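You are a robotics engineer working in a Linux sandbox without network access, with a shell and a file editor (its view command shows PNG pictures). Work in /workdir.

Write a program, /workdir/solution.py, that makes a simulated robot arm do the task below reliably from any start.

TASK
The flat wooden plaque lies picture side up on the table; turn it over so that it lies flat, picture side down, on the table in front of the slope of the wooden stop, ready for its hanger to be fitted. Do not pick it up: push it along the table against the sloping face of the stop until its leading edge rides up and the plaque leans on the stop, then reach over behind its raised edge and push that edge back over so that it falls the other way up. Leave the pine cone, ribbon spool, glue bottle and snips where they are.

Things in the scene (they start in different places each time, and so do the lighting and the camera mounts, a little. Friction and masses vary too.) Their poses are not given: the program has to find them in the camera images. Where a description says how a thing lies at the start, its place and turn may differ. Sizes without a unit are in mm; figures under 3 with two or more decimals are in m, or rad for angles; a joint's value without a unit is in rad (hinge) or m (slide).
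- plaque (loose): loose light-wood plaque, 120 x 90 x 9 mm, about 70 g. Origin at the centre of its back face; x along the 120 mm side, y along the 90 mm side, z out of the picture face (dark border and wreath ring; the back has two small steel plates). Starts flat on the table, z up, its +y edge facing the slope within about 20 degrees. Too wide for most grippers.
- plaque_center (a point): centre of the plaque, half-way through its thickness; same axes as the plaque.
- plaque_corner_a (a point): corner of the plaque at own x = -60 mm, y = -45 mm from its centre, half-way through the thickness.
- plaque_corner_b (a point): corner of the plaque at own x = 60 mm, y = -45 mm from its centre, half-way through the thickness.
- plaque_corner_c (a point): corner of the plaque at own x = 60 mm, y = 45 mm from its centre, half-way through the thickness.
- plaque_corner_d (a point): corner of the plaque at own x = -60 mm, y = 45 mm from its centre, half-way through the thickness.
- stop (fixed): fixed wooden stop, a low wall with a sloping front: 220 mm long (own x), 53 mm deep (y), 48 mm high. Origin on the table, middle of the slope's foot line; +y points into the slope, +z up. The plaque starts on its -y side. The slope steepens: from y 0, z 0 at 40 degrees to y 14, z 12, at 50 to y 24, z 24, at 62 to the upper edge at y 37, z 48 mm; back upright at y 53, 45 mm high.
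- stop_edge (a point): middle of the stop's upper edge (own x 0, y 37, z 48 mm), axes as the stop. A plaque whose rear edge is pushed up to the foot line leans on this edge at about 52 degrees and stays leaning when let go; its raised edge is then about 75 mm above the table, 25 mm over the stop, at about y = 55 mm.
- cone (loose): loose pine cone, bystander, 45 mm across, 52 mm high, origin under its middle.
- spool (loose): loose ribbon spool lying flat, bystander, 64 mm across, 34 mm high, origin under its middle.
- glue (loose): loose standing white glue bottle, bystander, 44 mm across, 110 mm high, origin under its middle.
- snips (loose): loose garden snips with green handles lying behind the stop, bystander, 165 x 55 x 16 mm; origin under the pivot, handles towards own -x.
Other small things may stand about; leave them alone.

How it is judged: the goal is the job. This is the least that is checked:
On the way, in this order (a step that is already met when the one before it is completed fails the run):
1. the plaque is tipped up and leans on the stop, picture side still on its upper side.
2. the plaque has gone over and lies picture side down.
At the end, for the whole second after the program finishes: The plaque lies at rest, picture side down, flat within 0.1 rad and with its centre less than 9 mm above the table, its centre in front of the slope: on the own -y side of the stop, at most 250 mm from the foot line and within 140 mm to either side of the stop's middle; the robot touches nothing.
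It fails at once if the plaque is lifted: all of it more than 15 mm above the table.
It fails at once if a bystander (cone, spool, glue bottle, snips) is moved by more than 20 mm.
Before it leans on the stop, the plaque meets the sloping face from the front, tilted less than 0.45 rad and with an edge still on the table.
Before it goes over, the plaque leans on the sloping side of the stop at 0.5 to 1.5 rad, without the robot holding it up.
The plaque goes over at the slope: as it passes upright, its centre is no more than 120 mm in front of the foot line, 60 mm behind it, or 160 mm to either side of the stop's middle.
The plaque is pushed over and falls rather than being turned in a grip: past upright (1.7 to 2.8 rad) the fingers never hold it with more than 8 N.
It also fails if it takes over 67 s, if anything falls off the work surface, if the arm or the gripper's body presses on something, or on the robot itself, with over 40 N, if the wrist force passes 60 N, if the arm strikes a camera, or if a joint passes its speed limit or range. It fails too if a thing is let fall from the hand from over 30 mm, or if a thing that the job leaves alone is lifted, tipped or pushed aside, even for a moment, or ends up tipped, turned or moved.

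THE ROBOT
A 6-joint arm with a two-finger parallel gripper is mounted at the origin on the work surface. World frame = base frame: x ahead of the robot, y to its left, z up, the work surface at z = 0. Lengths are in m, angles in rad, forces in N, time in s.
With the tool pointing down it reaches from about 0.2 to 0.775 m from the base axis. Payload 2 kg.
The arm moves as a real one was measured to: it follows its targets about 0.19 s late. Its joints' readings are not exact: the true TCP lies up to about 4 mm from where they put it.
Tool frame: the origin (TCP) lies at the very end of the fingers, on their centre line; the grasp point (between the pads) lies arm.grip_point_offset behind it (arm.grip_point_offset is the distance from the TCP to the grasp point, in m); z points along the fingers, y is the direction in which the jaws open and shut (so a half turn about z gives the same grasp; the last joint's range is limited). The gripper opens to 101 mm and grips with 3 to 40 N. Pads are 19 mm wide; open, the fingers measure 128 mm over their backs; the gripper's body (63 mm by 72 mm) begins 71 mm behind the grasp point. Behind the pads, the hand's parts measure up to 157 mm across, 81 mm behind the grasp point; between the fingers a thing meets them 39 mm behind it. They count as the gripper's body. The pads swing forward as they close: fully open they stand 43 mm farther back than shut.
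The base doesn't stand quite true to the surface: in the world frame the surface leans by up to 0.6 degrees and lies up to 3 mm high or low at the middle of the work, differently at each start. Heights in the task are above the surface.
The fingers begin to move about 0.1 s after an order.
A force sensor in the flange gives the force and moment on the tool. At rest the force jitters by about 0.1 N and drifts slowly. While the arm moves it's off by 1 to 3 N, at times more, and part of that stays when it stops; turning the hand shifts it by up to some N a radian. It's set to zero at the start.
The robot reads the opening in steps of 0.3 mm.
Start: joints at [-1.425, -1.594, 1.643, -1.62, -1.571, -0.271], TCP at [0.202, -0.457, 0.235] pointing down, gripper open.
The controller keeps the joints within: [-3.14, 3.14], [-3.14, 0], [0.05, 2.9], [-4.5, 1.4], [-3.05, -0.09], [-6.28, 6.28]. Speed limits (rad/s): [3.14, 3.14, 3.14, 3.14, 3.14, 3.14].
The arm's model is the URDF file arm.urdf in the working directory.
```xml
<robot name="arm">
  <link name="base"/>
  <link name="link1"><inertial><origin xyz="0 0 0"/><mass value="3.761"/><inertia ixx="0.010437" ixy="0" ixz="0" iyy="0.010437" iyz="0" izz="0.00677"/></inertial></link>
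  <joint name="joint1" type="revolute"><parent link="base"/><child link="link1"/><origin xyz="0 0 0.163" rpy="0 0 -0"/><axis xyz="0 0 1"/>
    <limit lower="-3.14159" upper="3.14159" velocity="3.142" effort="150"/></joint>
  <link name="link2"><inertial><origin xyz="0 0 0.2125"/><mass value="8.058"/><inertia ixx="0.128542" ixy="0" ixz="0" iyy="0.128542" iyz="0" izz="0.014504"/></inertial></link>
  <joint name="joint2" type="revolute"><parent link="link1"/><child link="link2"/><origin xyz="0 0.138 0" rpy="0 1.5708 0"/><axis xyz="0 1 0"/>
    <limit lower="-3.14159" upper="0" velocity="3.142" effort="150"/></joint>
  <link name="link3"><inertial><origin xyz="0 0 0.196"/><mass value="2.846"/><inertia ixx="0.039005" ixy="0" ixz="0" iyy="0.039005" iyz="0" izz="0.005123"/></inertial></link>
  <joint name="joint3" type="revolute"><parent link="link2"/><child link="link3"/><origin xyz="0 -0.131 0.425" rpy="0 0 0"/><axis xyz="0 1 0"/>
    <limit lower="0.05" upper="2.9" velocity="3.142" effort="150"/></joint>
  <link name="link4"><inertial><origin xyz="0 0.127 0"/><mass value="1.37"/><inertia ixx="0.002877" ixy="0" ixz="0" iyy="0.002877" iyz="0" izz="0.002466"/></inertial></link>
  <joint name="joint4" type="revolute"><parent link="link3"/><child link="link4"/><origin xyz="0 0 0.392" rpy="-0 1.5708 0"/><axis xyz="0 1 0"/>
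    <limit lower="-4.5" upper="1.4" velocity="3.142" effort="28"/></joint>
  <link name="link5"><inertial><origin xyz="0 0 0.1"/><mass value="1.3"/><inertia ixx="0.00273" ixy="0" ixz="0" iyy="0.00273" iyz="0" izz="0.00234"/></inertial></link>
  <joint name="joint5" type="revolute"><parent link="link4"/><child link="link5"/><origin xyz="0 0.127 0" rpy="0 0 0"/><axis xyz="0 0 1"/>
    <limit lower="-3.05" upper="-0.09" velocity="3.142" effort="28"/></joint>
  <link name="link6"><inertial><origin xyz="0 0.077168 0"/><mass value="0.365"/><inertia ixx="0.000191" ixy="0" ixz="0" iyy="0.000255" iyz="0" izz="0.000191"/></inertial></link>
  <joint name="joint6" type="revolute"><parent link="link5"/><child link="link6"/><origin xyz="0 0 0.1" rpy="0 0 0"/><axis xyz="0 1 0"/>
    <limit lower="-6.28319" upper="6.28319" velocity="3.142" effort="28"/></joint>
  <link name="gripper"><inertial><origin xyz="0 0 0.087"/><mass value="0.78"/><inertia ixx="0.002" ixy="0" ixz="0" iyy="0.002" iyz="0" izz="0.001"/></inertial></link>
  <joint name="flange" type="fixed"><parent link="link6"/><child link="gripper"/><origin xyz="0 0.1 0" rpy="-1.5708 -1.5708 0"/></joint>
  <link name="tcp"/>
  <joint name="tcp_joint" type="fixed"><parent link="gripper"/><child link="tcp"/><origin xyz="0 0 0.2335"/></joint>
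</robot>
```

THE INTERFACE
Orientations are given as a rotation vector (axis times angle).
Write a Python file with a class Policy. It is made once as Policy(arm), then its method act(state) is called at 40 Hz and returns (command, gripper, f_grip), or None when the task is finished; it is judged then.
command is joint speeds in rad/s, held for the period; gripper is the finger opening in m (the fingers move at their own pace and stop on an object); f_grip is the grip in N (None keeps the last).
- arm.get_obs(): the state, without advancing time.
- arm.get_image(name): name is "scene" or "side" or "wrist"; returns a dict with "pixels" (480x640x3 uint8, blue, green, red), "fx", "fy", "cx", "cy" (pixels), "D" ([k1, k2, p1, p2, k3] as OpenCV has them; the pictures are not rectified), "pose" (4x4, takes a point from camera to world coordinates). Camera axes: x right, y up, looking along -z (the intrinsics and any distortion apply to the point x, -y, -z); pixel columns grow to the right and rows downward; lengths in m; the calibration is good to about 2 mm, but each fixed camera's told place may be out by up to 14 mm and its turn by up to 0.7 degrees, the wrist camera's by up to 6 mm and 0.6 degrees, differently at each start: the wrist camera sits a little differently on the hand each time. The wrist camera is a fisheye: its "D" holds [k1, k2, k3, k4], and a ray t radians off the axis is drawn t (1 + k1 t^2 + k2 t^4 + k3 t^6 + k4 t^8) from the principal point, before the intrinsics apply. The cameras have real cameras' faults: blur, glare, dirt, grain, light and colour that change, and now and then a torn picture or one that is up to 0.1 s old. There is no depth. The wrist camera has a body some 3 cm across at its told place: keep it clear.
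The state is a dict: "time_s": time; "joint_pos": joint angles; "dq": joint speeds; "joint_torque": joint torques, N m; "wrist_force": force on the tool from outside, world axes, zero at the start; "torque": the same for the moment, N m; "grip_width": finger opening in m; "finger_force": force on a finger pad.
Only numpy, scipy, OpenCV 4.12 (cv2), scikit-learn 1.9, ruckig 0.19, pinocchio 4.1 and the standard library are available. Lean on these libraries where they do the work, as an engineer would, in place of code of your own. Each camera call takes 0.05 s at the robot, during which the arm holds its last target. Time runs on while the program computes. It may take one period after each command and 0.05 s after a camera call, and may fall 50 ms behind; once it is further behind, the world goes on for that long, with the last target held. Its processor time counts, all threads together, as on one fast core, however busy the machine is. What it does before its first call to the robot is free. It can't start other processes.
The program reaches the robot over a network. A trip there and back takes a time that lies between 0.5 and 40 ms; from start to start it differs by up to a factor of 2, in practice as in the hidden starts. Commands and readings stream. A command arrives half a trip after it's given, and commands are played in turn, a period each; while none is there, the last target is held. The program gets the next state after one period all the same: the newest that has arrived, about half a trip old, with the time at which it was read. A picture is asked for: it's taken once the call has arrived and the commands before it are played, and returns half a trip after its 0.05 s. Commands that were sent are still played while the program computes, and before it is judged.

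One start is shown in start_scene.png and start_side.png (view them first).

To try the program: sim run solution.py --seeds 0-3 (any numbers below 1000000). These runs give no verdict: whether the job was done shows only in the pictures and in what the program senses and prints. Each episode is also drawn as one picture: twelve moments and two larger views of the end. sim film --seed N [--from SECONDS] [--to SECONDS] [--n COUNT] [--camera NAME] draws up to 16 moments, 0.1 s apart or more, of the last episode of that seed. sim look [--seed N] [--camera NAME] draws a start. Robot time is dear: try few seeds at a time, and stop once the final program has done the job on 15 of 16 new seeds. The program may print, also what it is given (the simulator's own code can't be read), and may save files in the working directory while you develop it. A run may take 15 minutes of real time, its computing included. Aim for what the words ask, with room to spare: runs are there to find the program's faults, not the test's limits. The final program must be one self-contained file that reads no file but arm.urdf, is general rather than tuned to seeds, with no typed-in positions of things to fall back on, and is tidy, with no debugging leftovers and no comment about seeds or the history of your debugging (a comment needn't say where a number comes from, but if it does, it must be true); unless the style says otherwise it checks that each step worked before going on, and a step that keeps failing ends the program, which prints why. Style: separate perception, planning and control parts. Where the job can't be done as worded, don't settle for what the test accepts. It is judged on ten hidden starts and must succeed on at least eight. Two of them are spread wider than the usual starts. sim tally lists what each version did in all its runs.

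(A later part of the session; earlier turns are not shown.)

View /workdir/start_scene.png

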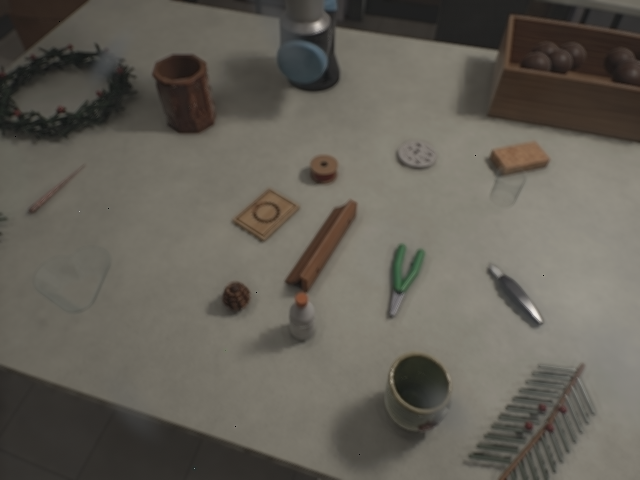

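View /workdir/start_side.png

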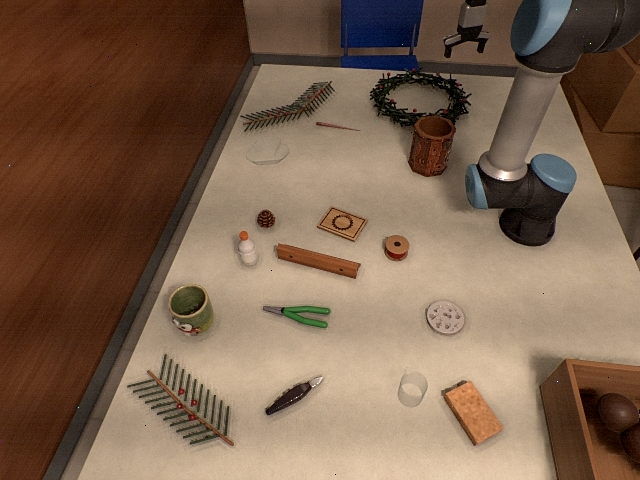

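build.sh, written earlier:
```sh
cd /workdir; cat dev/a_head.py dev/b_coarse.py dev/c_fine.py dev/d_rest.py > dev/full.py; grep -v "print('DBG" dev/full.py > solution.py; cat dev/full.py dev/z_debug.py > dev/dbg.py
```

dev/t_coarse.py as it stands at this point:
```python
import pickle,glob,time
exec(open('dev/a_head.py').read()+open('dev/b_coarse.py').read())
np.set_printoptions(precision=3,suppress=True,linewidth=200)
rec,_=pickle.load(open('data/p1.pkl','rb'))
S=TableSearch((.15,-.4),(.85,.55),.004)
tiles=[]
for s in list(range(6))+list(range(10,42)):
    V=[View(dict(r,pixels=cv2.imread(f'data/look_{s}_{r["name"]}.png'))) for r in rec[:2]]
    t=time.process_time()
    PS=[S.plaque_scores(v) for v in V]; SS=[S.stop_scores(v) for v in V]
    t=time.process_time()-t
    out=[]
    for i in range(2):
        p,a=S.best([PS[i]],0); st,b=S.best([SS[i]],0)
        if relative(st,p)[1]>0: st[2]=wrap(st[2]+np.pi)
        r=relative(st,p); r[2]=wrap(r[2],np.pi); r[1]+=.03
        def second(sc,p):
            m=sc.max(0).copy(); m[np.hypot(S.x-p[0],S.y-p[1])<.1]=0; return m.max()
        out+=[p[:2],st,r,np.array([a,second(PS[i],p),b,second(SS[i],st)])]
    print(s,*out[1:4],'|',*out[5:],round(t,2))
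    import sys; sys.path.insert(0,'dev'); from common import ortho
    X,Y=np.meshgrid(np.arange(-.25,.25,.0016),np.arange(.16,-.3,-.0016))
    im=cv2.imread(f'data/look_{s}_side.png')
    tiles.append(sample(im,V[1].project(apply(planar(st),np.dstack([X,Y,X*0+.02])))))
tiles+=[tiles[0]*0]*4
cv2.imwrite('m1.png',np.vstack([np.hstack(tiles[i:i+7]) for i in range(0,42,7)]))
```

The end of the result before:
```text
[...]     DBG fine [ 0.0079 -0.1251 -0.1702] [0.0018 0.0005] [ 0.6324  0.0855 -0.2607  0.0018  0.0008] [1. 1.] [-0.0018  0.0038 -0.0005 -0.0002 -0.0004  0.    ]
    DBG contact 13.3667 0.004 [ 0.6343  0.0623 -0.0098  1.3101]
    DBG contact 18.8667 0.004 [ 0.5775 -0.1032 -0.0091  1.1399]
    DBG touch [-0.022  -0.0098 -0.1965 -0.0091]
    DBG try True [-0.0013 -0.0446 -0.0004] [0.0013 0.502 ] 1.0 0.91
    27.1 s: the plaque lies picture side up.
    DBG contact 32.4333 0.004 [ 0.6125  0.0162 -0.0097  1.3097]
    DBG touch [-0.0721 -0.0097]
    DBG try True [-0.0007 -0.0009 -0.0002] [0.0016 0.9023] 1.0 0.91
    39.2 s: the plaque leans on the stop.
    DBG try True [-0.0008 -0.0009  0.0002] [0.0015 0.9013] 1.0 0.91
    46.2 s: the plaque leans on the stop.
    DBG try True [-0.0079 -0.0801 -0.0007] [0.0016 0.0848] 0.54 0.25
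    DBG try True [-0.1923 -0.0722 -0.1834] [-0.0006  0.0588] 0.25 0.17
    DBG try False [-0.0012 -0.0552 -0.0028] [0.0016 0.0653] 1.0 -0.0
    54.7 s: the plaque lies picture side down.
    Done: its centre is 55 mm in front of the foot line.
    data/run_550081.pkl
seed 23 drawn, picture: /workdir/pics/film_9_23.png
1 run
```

```bash
cd /workdir; sed -n 1,330p solution.py; awk 'length>120' solution.py; grep -n DBG solution.py
```

View /workdir/pics/film_9_23.png

```text
"""Turn the plaque over: push it up the stop's slope until it leans, then tip it back.

Perception  finds plaque and stop in the fixed cameras and refines them in the wrist camera.
Planning    turns those poses into fingertip paths.
Control     plays the paths on the arm and watches the wrist force.
Policy      runs the steps in order and checks each one.

Lengths are in m, angles in rad. A planar pose is (x, y, yaw).
"""
from collections import Counter
from dataclasses import dataclass, replace
from enum import Enum

import cv2
import numpy as np
import pinocchio as pin
from ruckig import InputParameter, Ruckig, Trajectory
from scipy.optimize import least_squares

cv2.setNumThreads(1)

# ------------------------------------------------------------------ geometry

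PLAQUE_HALF_X, PLAQUE_HALF_Y, PLAQUE_THICK = 0.060, 0.045, 0.009
BORDER_INSET, BORDER_WIDTH = 0.0065, 0.003      # the picture's dark frame
WREATH_RADIUS, WREATH_WIDTH = 0.0265, 0.008
STOP_HALF_X = 0.110
STOP_PROFILE = np.array([[0, 0], [14, 12], [24, 24], [37, 48], [53, 45], [53, 0]]) / 1000  # y, z
STOP_EDGE_Y, STOP_EDGE_Z = STOP_PROFILE[3]
REACH = 0.775


class StepFailed(Exception):
    """A step did not work, and the program ends."""


def wrap(angle, period=2 * np.pi):
    return (angle + period / 2) % period - period / 2


def transform(position, rotvec=(0, 0, 0)):
    matrix = np.eye(4)
    matrix[:3, :3] = cv2.Rodrigues(np.array(rotvec, float))[0]
    matrix[:3, 3] = position
    return matrix


def planar(pose, z=0.0):
    return transform((pose[0], pose[1], z), (0, 0, pose[2]))


def apply(matrix, points):
    return np.asarray(points) @ matrix[:3, :3].T + matrix[:3, 3]


def relative(frame, pose):
    """A planar pose as seen from a planar frame."""
    x, y, _ = apply(np.linalg.inv(planar(frame)), (pose[0], pose[1], 0))
    return np.array([x, y, wrap(pose[2] - frame[2])])


def absolute(frame, pose):
    """The inverse of relative."""
    return np.r_[apply(planar(frame), (pose[0], pose[1], 0))[:2], frame[2] + pose[2]]


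def lean_angle(rear_y):
    """Tilt of a plaque that rests on the slope with its rear edge at the stop's own y."""
    y = np.linspace(0, STOP_EDGE_Y, 149)
    run, rise = y - rear_y, np.interp(y, *STOP_PROFILE[:4].T)
    under = (np.hypot(run, rise) <= 2 * PLAQUE_HALF_Y) & (run > 0.01)
    return np.arctan2(rise, run)[under].max(initial=0.0)


# ---------------------------------------------------------------- perception

class View:
    """One calibrated picture."""

    def __init__(self, image):
        self.size = np.array(image["pixels"].shape[1::-1])
        self.pose = np.array(image["pose"])
        self.focal = np.array([image["fx"], image["fy"]])
        self.centre = np.array([image["cx"], image["cy"]])
        self.distortion = np.array(image["D"], float)
        pixels = cv2.medianBlur(np.ascontiguousarray(image["pixels"]), 3).astype(np.float32)
        blue, green, red = cv2.split(np.log(cv2.GaussianBlur(pixels, (0, 0), 0.7) + 8))
        self.warmth = red - blue            # high on wood, nearly blind to shadows
        self.brightness = (red + green) / 2

    def project(self, points, pose=None):
        """Pixels of world points."""
        pose = self.pose if pose is None else pose
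        rays = (np.reshape(points, (-1, 3)) - pose[:3, 3]) @ pose[:3, :3] * (1, -1, -1)
        flat = rays[:, :2] / np.maximum(rays[:, 2:], 1e-3)
        if len(self.distortion) == 4:
            flat = cv2.fisheye.distortPoints(flat[None], np.eye(3), self.distortion)[0]
        else:
            k1, k2, p1, p2, k3 = self.distortion
            x, y = flat.T
            r2 = np.minimum(x * x + y * y, 1.0)
            flat = flat * (1 + r2 * (k1 + r2 * (k2 + r2 * k3)))[:, None] + np.c_[
                2 * p1 * x * y + p2 * (r2 + 2 * x * x), 2 * p2 * x * y + p1 * (r2 + 2 * y * y)]
        return (flat * self.focal + self.centre).reshape(np.shape(points)[:-1] + (2,))

    def hide_below(self, point):
        """Disregard the rows below a world point, where the hand is in the way."""
        self.size[1] = self.project(point)[1]

    def contains(self, pixels, margin):
        return np.all((pixels > margin) & (pixels < self.size - margin), axis=-1)


def sample(channel, pixels):
    pixels = pixels.astype(np.float32)
    return cv2.remap(channel, pixels[..., 0], pixels[..., 1], cv2.INTER_LINEAR,
                     borderMode=cv2.BORDER_REPLICATE)


def soft_box(x, y, half_x, half_y, blur):
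    return np.clip(0.5 - np.maximum(abs(x) - half_x, abs(y) - half_y) / blur, 0, 1)


def picture_pattern(x, y, blur):
    """1 where the picture face is dark, 0 where it is bare wood."""
    half_x, half_y, w = PLAQUE_HALF_X - BORDER_INSET, PLAQUE_HALF_Y - BORDER_INSET, BORDER_WIDTH / 2
    border = soft_box(x, y, half_x + w, half_y + w, blur) - soft_box(x, y, half_x - w, half_y - w, blur)
    return border + np.clip(0.5 - (abs(np.hypot(x, y) - WREATH_RADIUS) - WREATH_WIDTH / 2) / blur, 0, 1)


class TableSearch:
    """Template search on a top-down grid of the table."""

    def __init__(self, centre, radius, cell, yaws):
        self.cell, self.yaws = cell, yaws
        steps = np.arange(-radius, radius, cell)
        self.x, self.y = np.meshgrid(centre[0] + steps, centre[1] + steps)

    def _top_down(self, view, z):
        pixels = view.project(np.dstack([self.x, self.y, np.full_like(self.x, z)]))
        return sample(view.warmth, pixels), sample(view.brightness, pixels)

    def _own_axes(self, radius, yaw):
        steps = np.arange(-round(radius / self.cell), round(radius / self.cell) + 1) * self.cell
        x, y = np.meshgrid(steps, steps)
        return x * np.cos(yaw) + y * np.sin(yaw), y * np.cos(yaw) - x * np.sin(yaw)

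    @staticmethod
    def _correlate(image, template, support, noise):
        """Normalised correlation within the support, damped where the image is featureless."""
        weight = support / support.sum()
        template = template - (template * weight).sum()
        template = template / np.sqrt((template ** 2 * weight).sum())
        mean, square, match = (cv2.filter2D(i, -1, k.astype(np.float32)) for i, k in (
            (image, weight), (image * image, weight), (image, template * weight)))
        return match / np.sqrt(np.maximum(square - mean * mean, 0) + noise ** 2)

    def plaque_scores(self, view, picture_up=True):
        warmth, brightness = self._top_down(view, PLAQUE_THICK)
        scores = []
        for yaw in self.yaws:
            x, y = self._own_axes(0.09, yaw)
            score = self._correlate(warmth, soft_box(x, y, PLAQUE_HALF_X, PLAQUE_HALF_Y, 0.008),
                                    soft_box(x, y, PLAQUE_HALF_X + 0.015, PLAQUE_HALF_Y + 0.015, 0.004), 0.04)
            if picture_up:
                inside = soft_box(x, y, PLAQUE_HALF_X - 0.012, PLAQUE_HALF_Y - 0.009, 0.004)
                score = (score + self._correlate(brightness, -picture_pattern(x, y, 0.008), inside, 0.03)) / 2
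            scores.append(score)
        return np.array(scores)

    def stop_scores(self, view):
        """Scores for the middle of the stop's body, seen as a bar of wood."""
        warmth, brightness = self._top_down(view, STOP_EDGE_Z / 2)
        wood = warmth - 0.5 * brightness
        scores = []
        for yaw in self.yaws:
            x, y = self._own_axes(0.14, yaw)
            scores.append(self._correlate(wood, soft_box(x, y, STOP_HALF_X, 0.026, 0.012),
                                          soft_box(x, y, STOP_HALF_X + 0.02, 0.055, 0.004), 0.06))
        return np.array(scores)

    def best(self, score_sets, slack):
        """The pose on which all cameras agree, each within its calibration slack, and its score."""
        reach = round(slack / self.cell)
        kernel = np.ones((2 * reach + 1,) * 2, np.uint8)
        total = np.mean([[cv2.dilate(layer, kernel) for layer in s] for s in score_sets], axis=0)
        k, row, col = np.unravel_index(total.argmax(), total.shape)
        window = np.s_[max(row - reach, 0):row + reach + 1, max(col - reach, 0):col + reach + 1]
        peaks = [scores[k][window].argmax() for scores in score_sets]
        x, y = (grid[window].ravel()[peaks].mean() for grid in (self.x, self.y))
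        return np.array([x, y, self.yaws[k]]), float(total.max())


def yaws_around(yaw, spread_deg, step_deg):
    return yaw + np.radians(np.arange(-spread_deg, spread_deg + 0.1, step_deg))


def find_roughly(views):
    """Planar poses of plaque and stop from the fixed cameras, searching the table ahead of the arm."""
    search = TableSearch((REACH / 2, 0), 0.55, 0.006, yaws_around(0, 85, 10))
    plaque, plaque_score = search.best([search.plaque_scores(v) for v in views], slack=0.018)
    search = TableSearch(plaque, 0.42, 0.007, yaws_around(plaque[2], 48, 8))
    body, stop_score = search.best([search.stop_scores(v) for v in views], slack=0.021)
    if plaque_score < 0.5 or stop_score < 0.55:
        return None
    if relative(body, plaque)[1] > 0:       # the slope faces the plaque, the plaque's +y the slope
        plaque[2], body[2] = wrap(plaque[2] + np.pi), wrap(body[2] + np.pi)
    return plaque, foot_of(body)


def foot_of(body):
    """The stop's pose, given that of the middle of its body."""
    return absolute(body, (0, -0.028, 0))


def find_plaque_near(view, guess, picture_up=True):
    search = TableSearch(guess, 0.18, 0.003, yaws_around(guess[2], 32, 4))
    return search.best([search.plaque_scores(view, picture_up)], slack=0)[0]


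def find_stop_near(view, guess):
    search = TableSearch(guess, 0.20, 0.004, yaws_around(guess[2], 9, 3))
    return foot_of(search.best([search.stop_scores(view)], slack=0)[0])


@dataclass(frozen=True)
class Body:
    """A prism along its own x axis. pose is (x, y, yaw, z, tilt), tilted about profile[0]."""
    profile: np.ndarray
    half_x: float
    pose: np.ndarray
    picture_up: bool = False
    tilt_sigma: float = 0.003

    def frame(self):
        pivot = np.r_[0, self.profile[0]]
        return planar(self.pose, self.pose[3]) @ transform(pivot, (self.pose[4], 0, 0)) @ transform(-pivot)

    def outline(self, eye):
        """The edges between a face turned towards the eye and one turned away."""
        eye = apply(np.linalg.inv(self.frame()), eye)
        ends = np.roll(self.profile, -1, axis=0)
        seen = [(b - a)[0] * (eye[1:] - a)[1] > (b - a)[1] * (eye[1:] - a)[0]
                for a, b in zip(self.profile, ends)]
        edges = []
        for i, (a, b) in enumerate(zip(self.profile, ends)):
            if seen[i] != seen[i - 1]:
                edges.append((np.r_[-self.half_x, a], np.r_[self.half_x, a]))
            edges += [(np.r_[x, a], np.r_[x, b]) for x in (-self.half_x, self.half_x)
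                      if seen[i] != (eye[0] / x > 1)]
        return edges

    def marks(self, eye):
        """Points and directions of the lines to look for: the picture's border, else the outline."""
        if self.picture_up:
            half = (PLAQUE_HALF_X - BORDER_INSET, PLAQUE_HALF_Y - BORDER_INSET, PLAQUE_THICK)
            corners = np.array([[-1, -1, 1], [1, -1, 1], [1, 1, 1], [-1, 1, 1]]) * half
            lines = [(corners[i - 1], corners[i]) for i in range(4)]
        else:
            lines = self.outline(eye)
        points, directions = [], []
        for a, b in lines:
            length = np.linalg.norm(b - a)
            for s in np.arange(0.005, length - 0.004, 0.004):
                points.append(a + (b - a) * s / length)
                directions.append((b - a) / length)
        return np.array(points), np.array(directions)


def stop_body(pose):
    return Body(STOP_PROFILE, STOP_HALF_X, np.r_[pose[:3], 0, 0])


def plaque_body(pose, z=0.0, tilt=0.0, **options):
    profile = np.array([[-1, 0], [-1, 1], [1, 1], [1, 0]]) * (PLAQUE_HALF_Y, PLAQUE_THICK)
    return Body(profile, PLAQUE_HALF_X, np.r_[pose[:3], z, tilt], **options)


class EdgeFit:
    """Fits bodies to the lines in wrist pictures, and with them the camera's seat on the hand."""

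    MOUNT_SIGMA = np.array([0.003] * 3 + [0.005] * 3)
    PIXEL_SIGMA = 1.5
    STEP = 0.5      # pixels between samples across a line

    def __init__(self):
        self.mount = np.zeros(6)

    def camera(self, view, mount=None):
        mount = self.mount if mount is None else mount
        return view.pose @ transform(mount[:3], mount[3:])

    def _match(self, view, body, reach):
        """Search across each expected line: own points, line normals, pixels found, contrast."""
        camera, frame = self.camera(view), body.frame()
        points, directions = body.marks(camera[:3, 3])
        pixels = view.project(apply(frame, points), camera)
        along = view.project(apply(frame, points + 0.001 * directions), camera) - pixels
        along /= np.linalg.norm(along, axis=1, keepdims=True)
        normals = along[:, ::-1] * (1, -1)
        middle = view.project(apply(frame, np.r_[0, body.profile.mean(axis=0)]), camera)
        normals *= np.sign(((pixels - middle) * normals).sum(axis=1, keepdims=True))

        gap = 6
        offsets = np.arange(-reach / self.STEP - gap, reach / self.STEP + gap + 1) * self.STEP
        across = pixels[:, None] + offsets[None, :, None] * normals[:, None]
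        channel = view.brightness if body.picture_up else view.warmth
        profile = np.mean([sample(channel, across + s * along[:, None]) for s in (-2, 0, 2)], axis=0)
        if body.picture_up:     # a dark line
            response = (profile[:, :-2 * gap] + profile[:, 2 * gap:]) / 2 - profile[:, gap:-gap]
        else:                   # a step from wood to table
            response = profile[:, gap - 3:-gap - 3] - profile[:, gap + 3:-gap + 3]
        offsets = offsets[gap:-gap]
        best = (response * (1 - 0.4 * (offsets / reach) ** 2)).argmax(axis=1)
        found = pixels + offsets[best, None] * normals
        contrast = response[np.arange(len(best)), best]
        visible = view.contains(pixels, 5)
        return points[visible], normals[visible], found[visible], contrast[visible]

    def fit(self, views, bodies, calibrate=False):
        """The fitted bodies, and for each the share of its lines that the pictures confirm."""
        sigma = np.concatenate([self.MOUNT_SIGMA * (1 if calibrate else 1e-3)]
                               + [(0.05, 0.05, 0.5, 0.004, b.tilt_sigma) for b in bodies])
        prior = np.concatenate([self.mount] + [b.pose for b in bodies])

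        def unpack(scaled):
            values = prior + scaled * sigma
            return values[:6], [replace(b, pose=p) for b, p in zip(bodies, values[6:].reshape(-1, 5))]

        def errors(scaled, matches):
```

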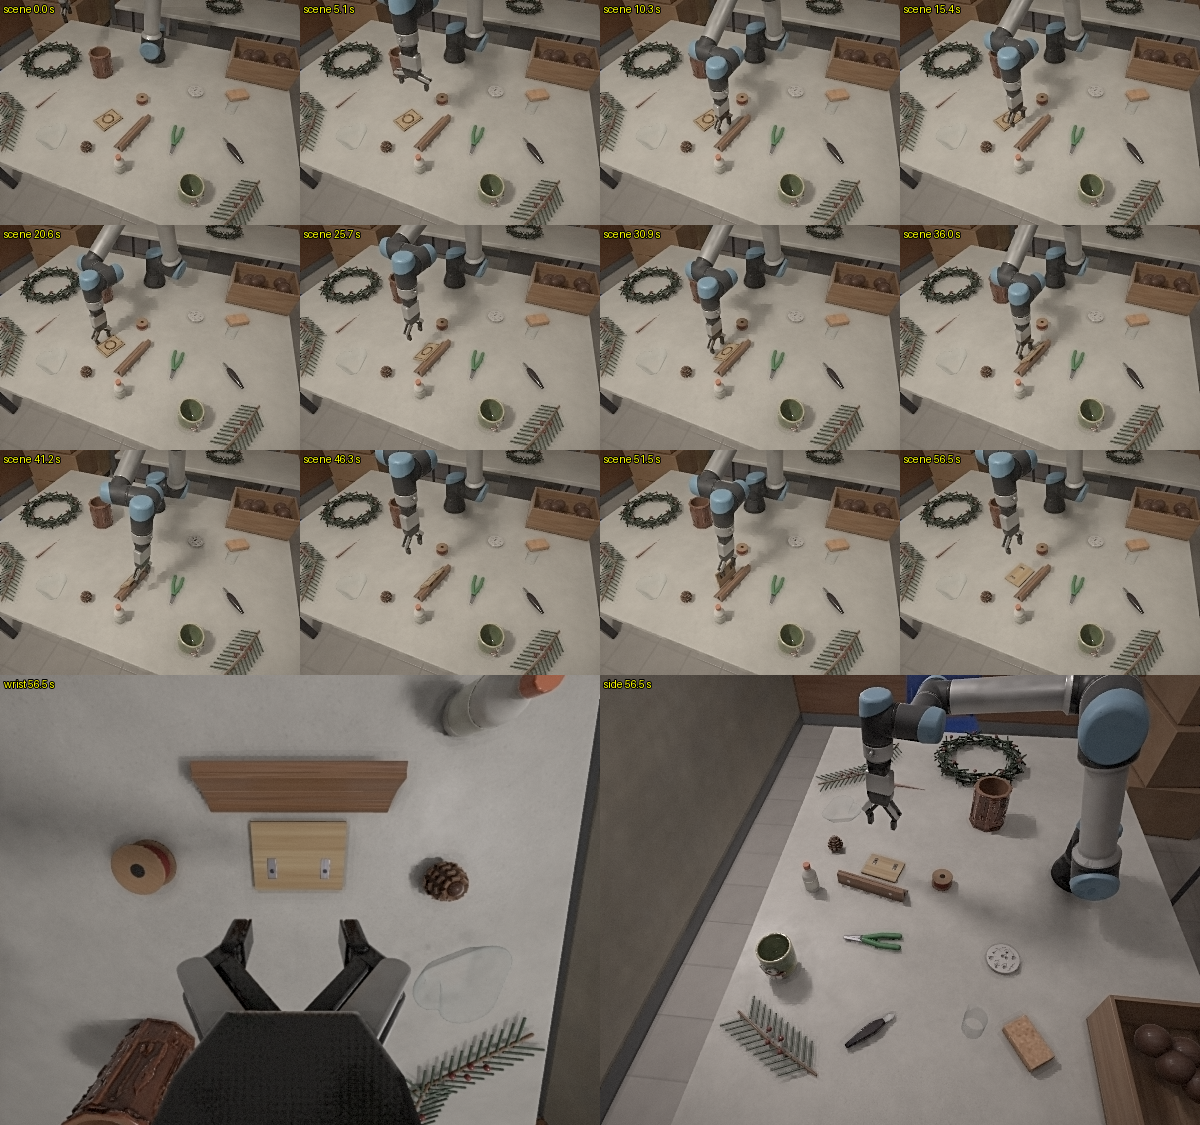

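```bash
cd /workdir; python - <<'E'
s=open('dev/a_head.py').read()
s=s.replace('''def wrap(angle, period=2 * np.pi):
    return (angle + period / 2) % period - period / 2''','''def wrap(angle):
    return (angle + np.pi) % (2 * np.pi) - np.pi''')
open('dev/a_head.py','w').write(s)
E
sed -i 's/yaws_around(guess\[2\], 9, 3)/yaws_around(guess[2], 12, 3)/' dev/c_fine.py; sh dev/build.sh; sim run solution.py --seeds 1000-1007
```

```text
seed 1000: ran (41.48 s, 2.14 s of it while the program computed)
  peaks (forces smoothed over 0.04 s; joint_speed as a share of its limit): {'wrist_N': 10.9, 'joint_speed': 0.6}
  printed:
    30.9 s: the plaque leans on the stop.
    39.5 s: the plaque lies picture side down.
    Done: its centre is 55 mm in front of the foot line.
seed 1001: ran (42.34 s, 1.99 s of it while the program computed)
  peaks (forces smoothed over 0.04 s; joint_speed as a share of its limit): {'wrist_N': 10.66, 'joint_speed': 0.62}
  printed:
    31.7 s: the plaque leans on the stop.
    40.4 s: the plaque lies picture side down.
    Done: its centre is 56 mm in front of the foot line.
seed 1002: ran (40.37 s, 1.88 s of it while the program computed)
  peaks (forces smoothed over 0.04 s; joint_speed as a share of its limit): {'wrist_N': 11.95, 'joint_speed': 0.62}
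  printed:
    29.8 s: the plaque leans on the stop.
    38.4 s: the plaque lies picture side down.
    Done: its centre is 56 mm in front of the foot line.
seed 1003: ran (40.73 s, 1.87 s of it while the program computed)
  peaks (forces smoothed over 0.04 s; joint_speed as a share of its limit): {'wrist_N': 9.86, 'joint_speed': 0.62}
  printed:
    30.1 s: the plaque leans on the stop.
    38.8 s: the plaque lies picture side down.
    Done: its centre is 56 mm in front of the foot line.
seed 1004: ran (41.38 s, 2.12 s of it while the program computed)
  peaks (forces smoothed over 0.04 s; joint_speed as a share of its limit): {'wrist_N': 9.8, 'joint_speed': 0.62}
  printed:
    30.7 s: the plaque leans on the stop.
    39.3 s: the plaque lies picture side down.
    Done: its centre is 55 mm in front of the foot line.
seed 1005: ran (41.09 s, 1.88 s of it while the program computed)
  peaks (forces smoothed over 0.04 s; joint_speed as a share of its limit): {'wrist_N': 9.48, 'joint_speed': 0.62}
  printed:
    30.5 s: the plaque leans on the stop.
    39.1 s: the plaque lies picture side down.
    Done: its centre is 55 mm in front of the foot line.
seed 1006: ran (41.6 s, 1.92 s of it while the program computed)
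  peaks (forces smoothed over 0.04 s; joint_speed as a share of its limit): {'wrist_N': 9.41, 'joint_speed': 0.61}
  printed:
    31.1 s: the plaque leans on the stop.
    39.7 s: the plaque lies picture side down.
    Done: its centre is 54 mm in front of the foot line.
seed 1007: ran (40.35 s, 1.8 s of it while the program computed)
  peaks (forces smoothed over 0.04 s; joint_speed as a share of its limit): {'wrist_N': 9.66, 'joint_speed': 0.61}
  printed:
    29.9 s: the plaque leans on the stop.
    38.5 s: the plaque lies picture side down.
    Done: its centre is 55 mm in front of the foot line.
seed 1000 drawn, picture: /workdir/pics/film_17_1000.png
seed 1001 drawn, picture: /workdir/pics/film_17_1001.png
seed 1002 drawn, picture: /workdir/pics/film_17_1002.png
seed 1003 drawn, picture: /workdir/pics/film_17_1003.png
seed 1004 drawn, picture: /workdir/pics/film_17_1004.png
seed 1005 drawn, picture: /workdir/pics/film_17_1005.png
seed 1006 drawn, picture: /workdir/pics/film_17_1006.png
seed 1007 drawn, picture: /workdir/pics/film_17_1007.png
8 run
```

```bash
cd /workdir; sim run solution.py --seeds 1008-1015 | grep -v drawn; python -c "
import cv2,glob,numpy as np
for j,r in enumerate((range(1000,1008),range(1008,1016))):
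  T=[]
  for s in r:
    im=cv2.imread(glob.glob(f'pics/film_*_{s}.png')[0])
    a=im[0:225,0:300];b=im[450:675,0:300];c=im[450:675,900:1200]
    T.append(np.hstack([a,b,c,cv2.resize(im[675:,:600],(300,225),interpolation=cv2.INTER_AREA)]))
  cv2.imwrite(f'm{j+1}.png',np.vstack(T))
"; sim tally
```

View /workdir/m1.png

View /workdir/m2.png

```text
seed 1008: ran (41.27 s, 2.47 s of it while the program computed)
  peaks (forces smoothed over 0.04 s; joint_speed as a share of its limit): {'wrist_N': 10.05, 'joint_speed': 0.6}
  printed:
    30.8 s: the plaque leans on the stop.
    39.4 s: the plaque lies picture side down.
    Done: its centre is 54 mm in front of the foot line.
seed 1009: ran (42.27 s, 2.63 s of it while the program computed)
  peaks (forces smoothed over 0.04 s; joint_speed as a share of its limit): {'wrist_N': 10.33, 'joint_speed': 0.61}
  printed:
    31.6 s: the plaque leans on the stop.
    40.2 s: the plaque lies picture side down.
    Done: its centre is 55 mm in front of the foot line.
seed 1010: ran (40.28 s, 1.66 s of it while the program computed)
  peaks (forces smoothed over 0.04 s; joint_speed as a share of its limit): {'wrist_N': 11.38, 'joint_speed': 0.62}
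  printed:
    29.8 s: the plaque leans on the stop.
    38.4 s: the plaque lies picture side down.
    Done: its centre is 55 mm in front of the foot line.
seed 1011: ran (41.33 s, 1.73 s of it while the program computed)
  peaks (forces smoothed over 0.04 s; joint_speed as a share of its limit): {'wrist_N': 10.14, 'joint_speed': 0.62}
  printed:
    31.0 s: the plaque leans on the stop.
    39.5 s: the plaque lies picture side down.
    Done: its centre is 55 mm in front of the foot line.
seed 1012: ran (40.89 s, 2.46 s of it while the program computed)
  peaks (forces smoothed over 0.04 s; joint_speed as a share of its limit): {'wrist_N': 9.73, 'joint_speed': 0.6}
  printed:
    30.3 s: the plaque leans on the stop.
    38.9 s: the plaque lies picture side down.
    Done: its centre is 54 mm in front of the foot line.
seed 1013: ran (42.28 s, 1.79 s of it while the program computed)
  peaks (forces smoothed over 0.04 s; joint_speed as a share of its limit): {'wrist_N': 9.78, 'joint_speed': 0.6}
  printed:
    31.7 s: the plaque leans on the stop.
    40.4 s: the plaque lies picture side down.
    Done: its centre is 53 mm in front of the foot line.
seed 1014: ran (41.32 s, 1.72 s of it while the program computed)
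  peaks (forces smoothed over 0.04 s; joint_speed as a share of its limit): {'wrist_N': 11.44, 'joint_speed': 0.61}
  printed:
    30.7 s: the plaque leans on the stop.
    39.3 s: the plaque lies picture side down.
    Done: its centre is 55 mm in front of the foot line.
seed 1015: ran (42.08 s, 2.32 s of it while the program computed)
  peaks (forces smoothed over 0.04 s; joint_speed as a share of its limit): {'wrist_N': 11.66, 'joint_speed': 0.6}
  printed:
    31.6 s: the plaque leans on the stop.
    40.2 s: the plaque lies picture side down.
    Done: its centre is 56 mm in front of the foot line.
8 run
version 1, dev/probe1.py: 1 runs, on seeds 0; peak wrist force 0 N, highest fall 0 mm, largest shift of a thing to be left alone 0 mm
version 2, dev/dbg.py: 1 runs, on seeds 0; peak wrist force 13 N, highest fall 16 mm, largest shift of a thing to be left alone 0 mm
version 3, dev/dbg.py: 5 runs, on seeds 4,12,18,25,35; peak wrist force 12 N, highest fall 20 mm, largest shift of a thing to be left alone 0 mm
version 4, dev/fault.py: 1 runs, on seeds 23; peak wrist force 11 N, highest fall 0 mm, largest shift of a thing to be left alone 0 mm
version 5, dev/fault.py: 1 runs, on seeds 23; peak wrist force 9 N, highest fall 18 mm, largest shift of a thing to be left alone 0 mm
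version 6, solution.py as it stands: 16 runs, on seeds 1000-1015; peak wrist force 12 N, highest fall 19 mm, largest shift of a thing to be left alone 0 mm
```

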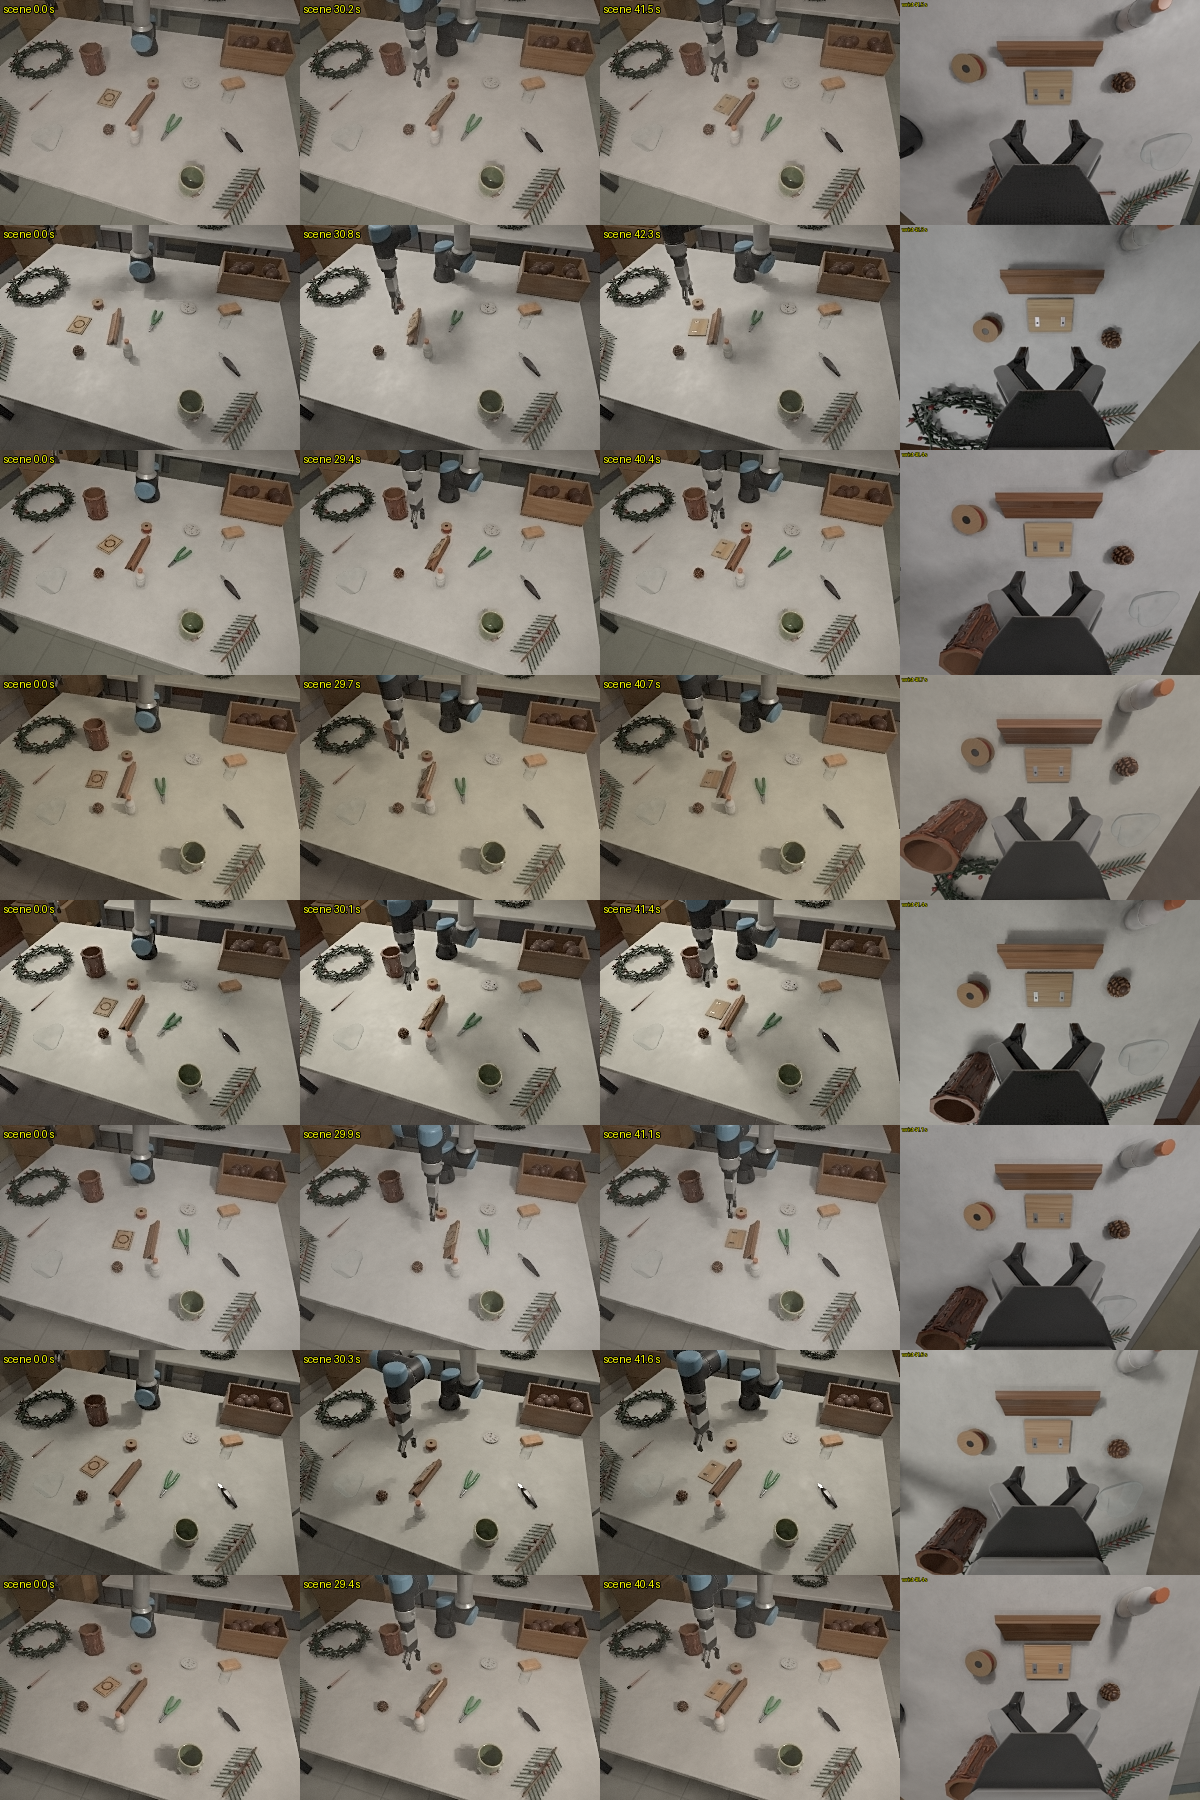

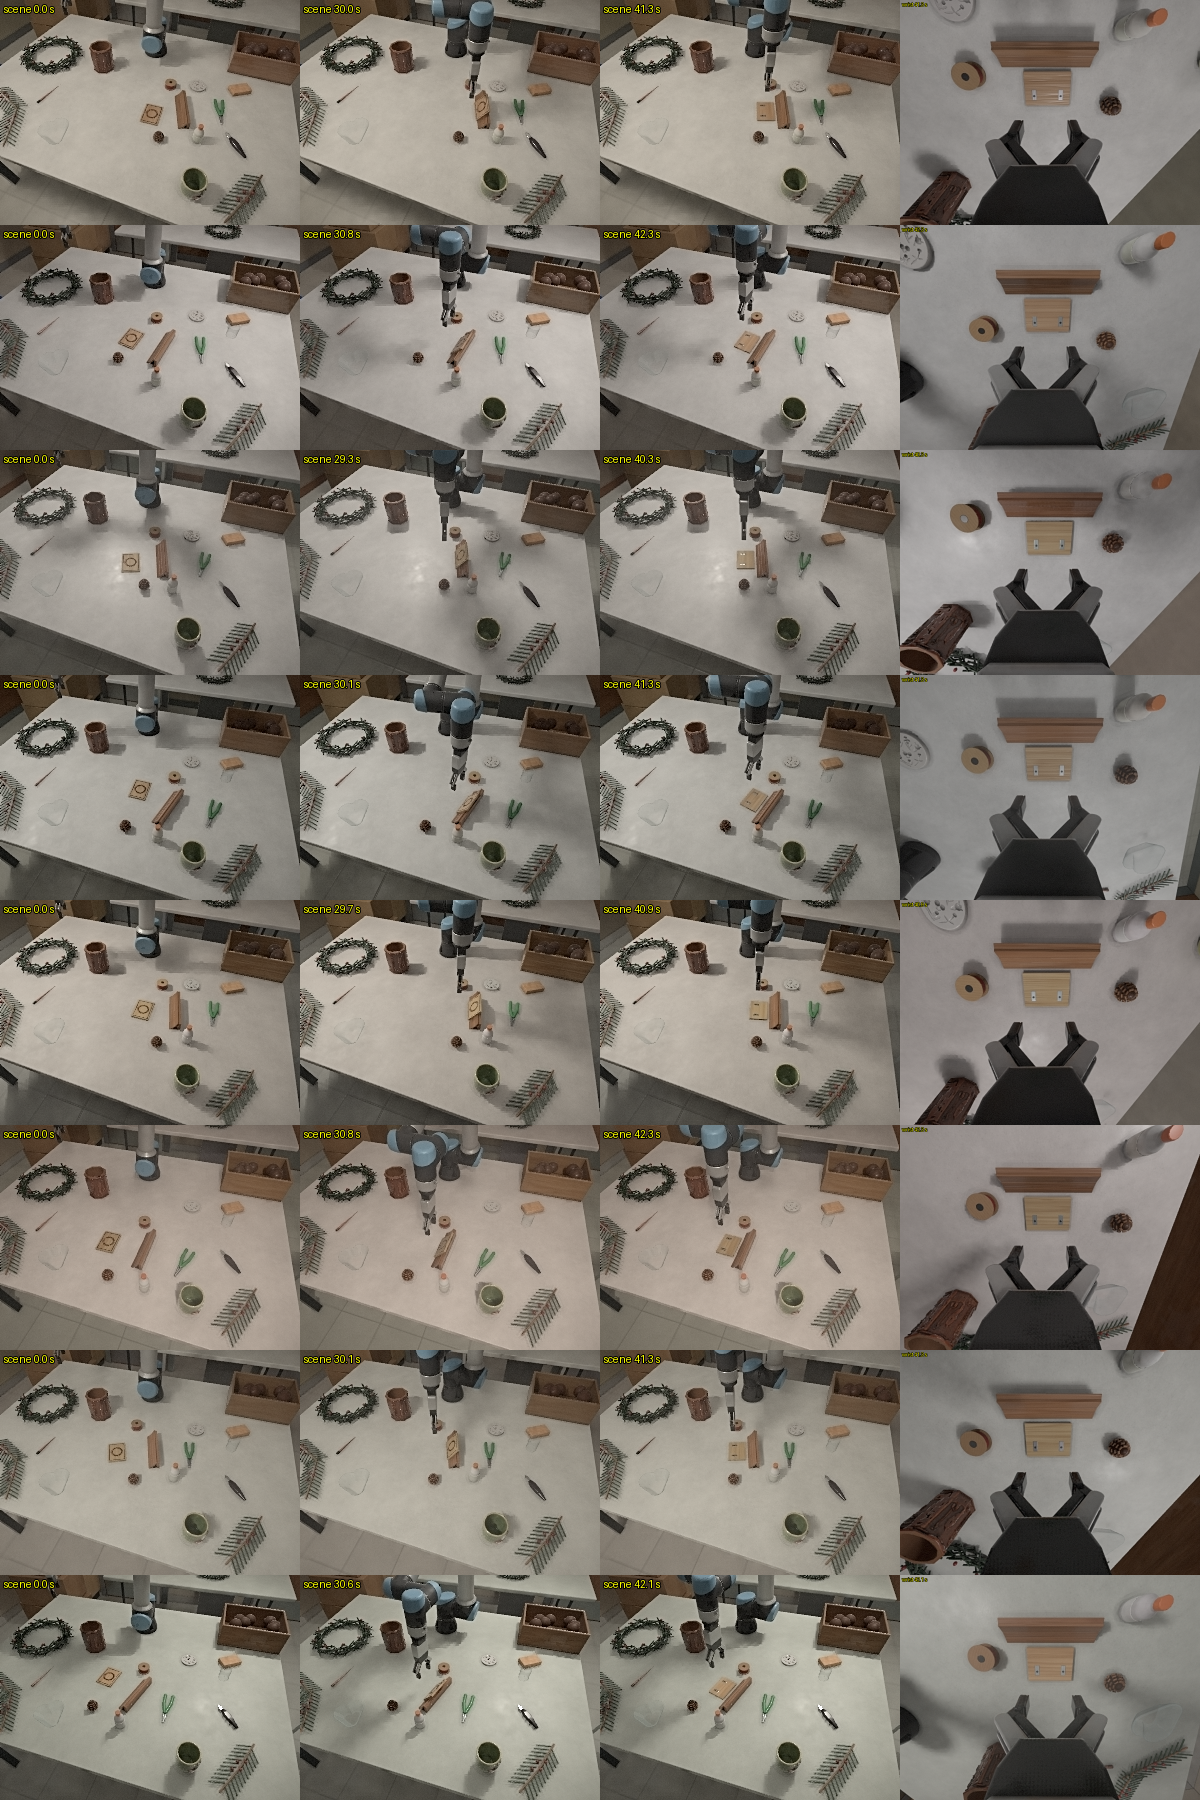

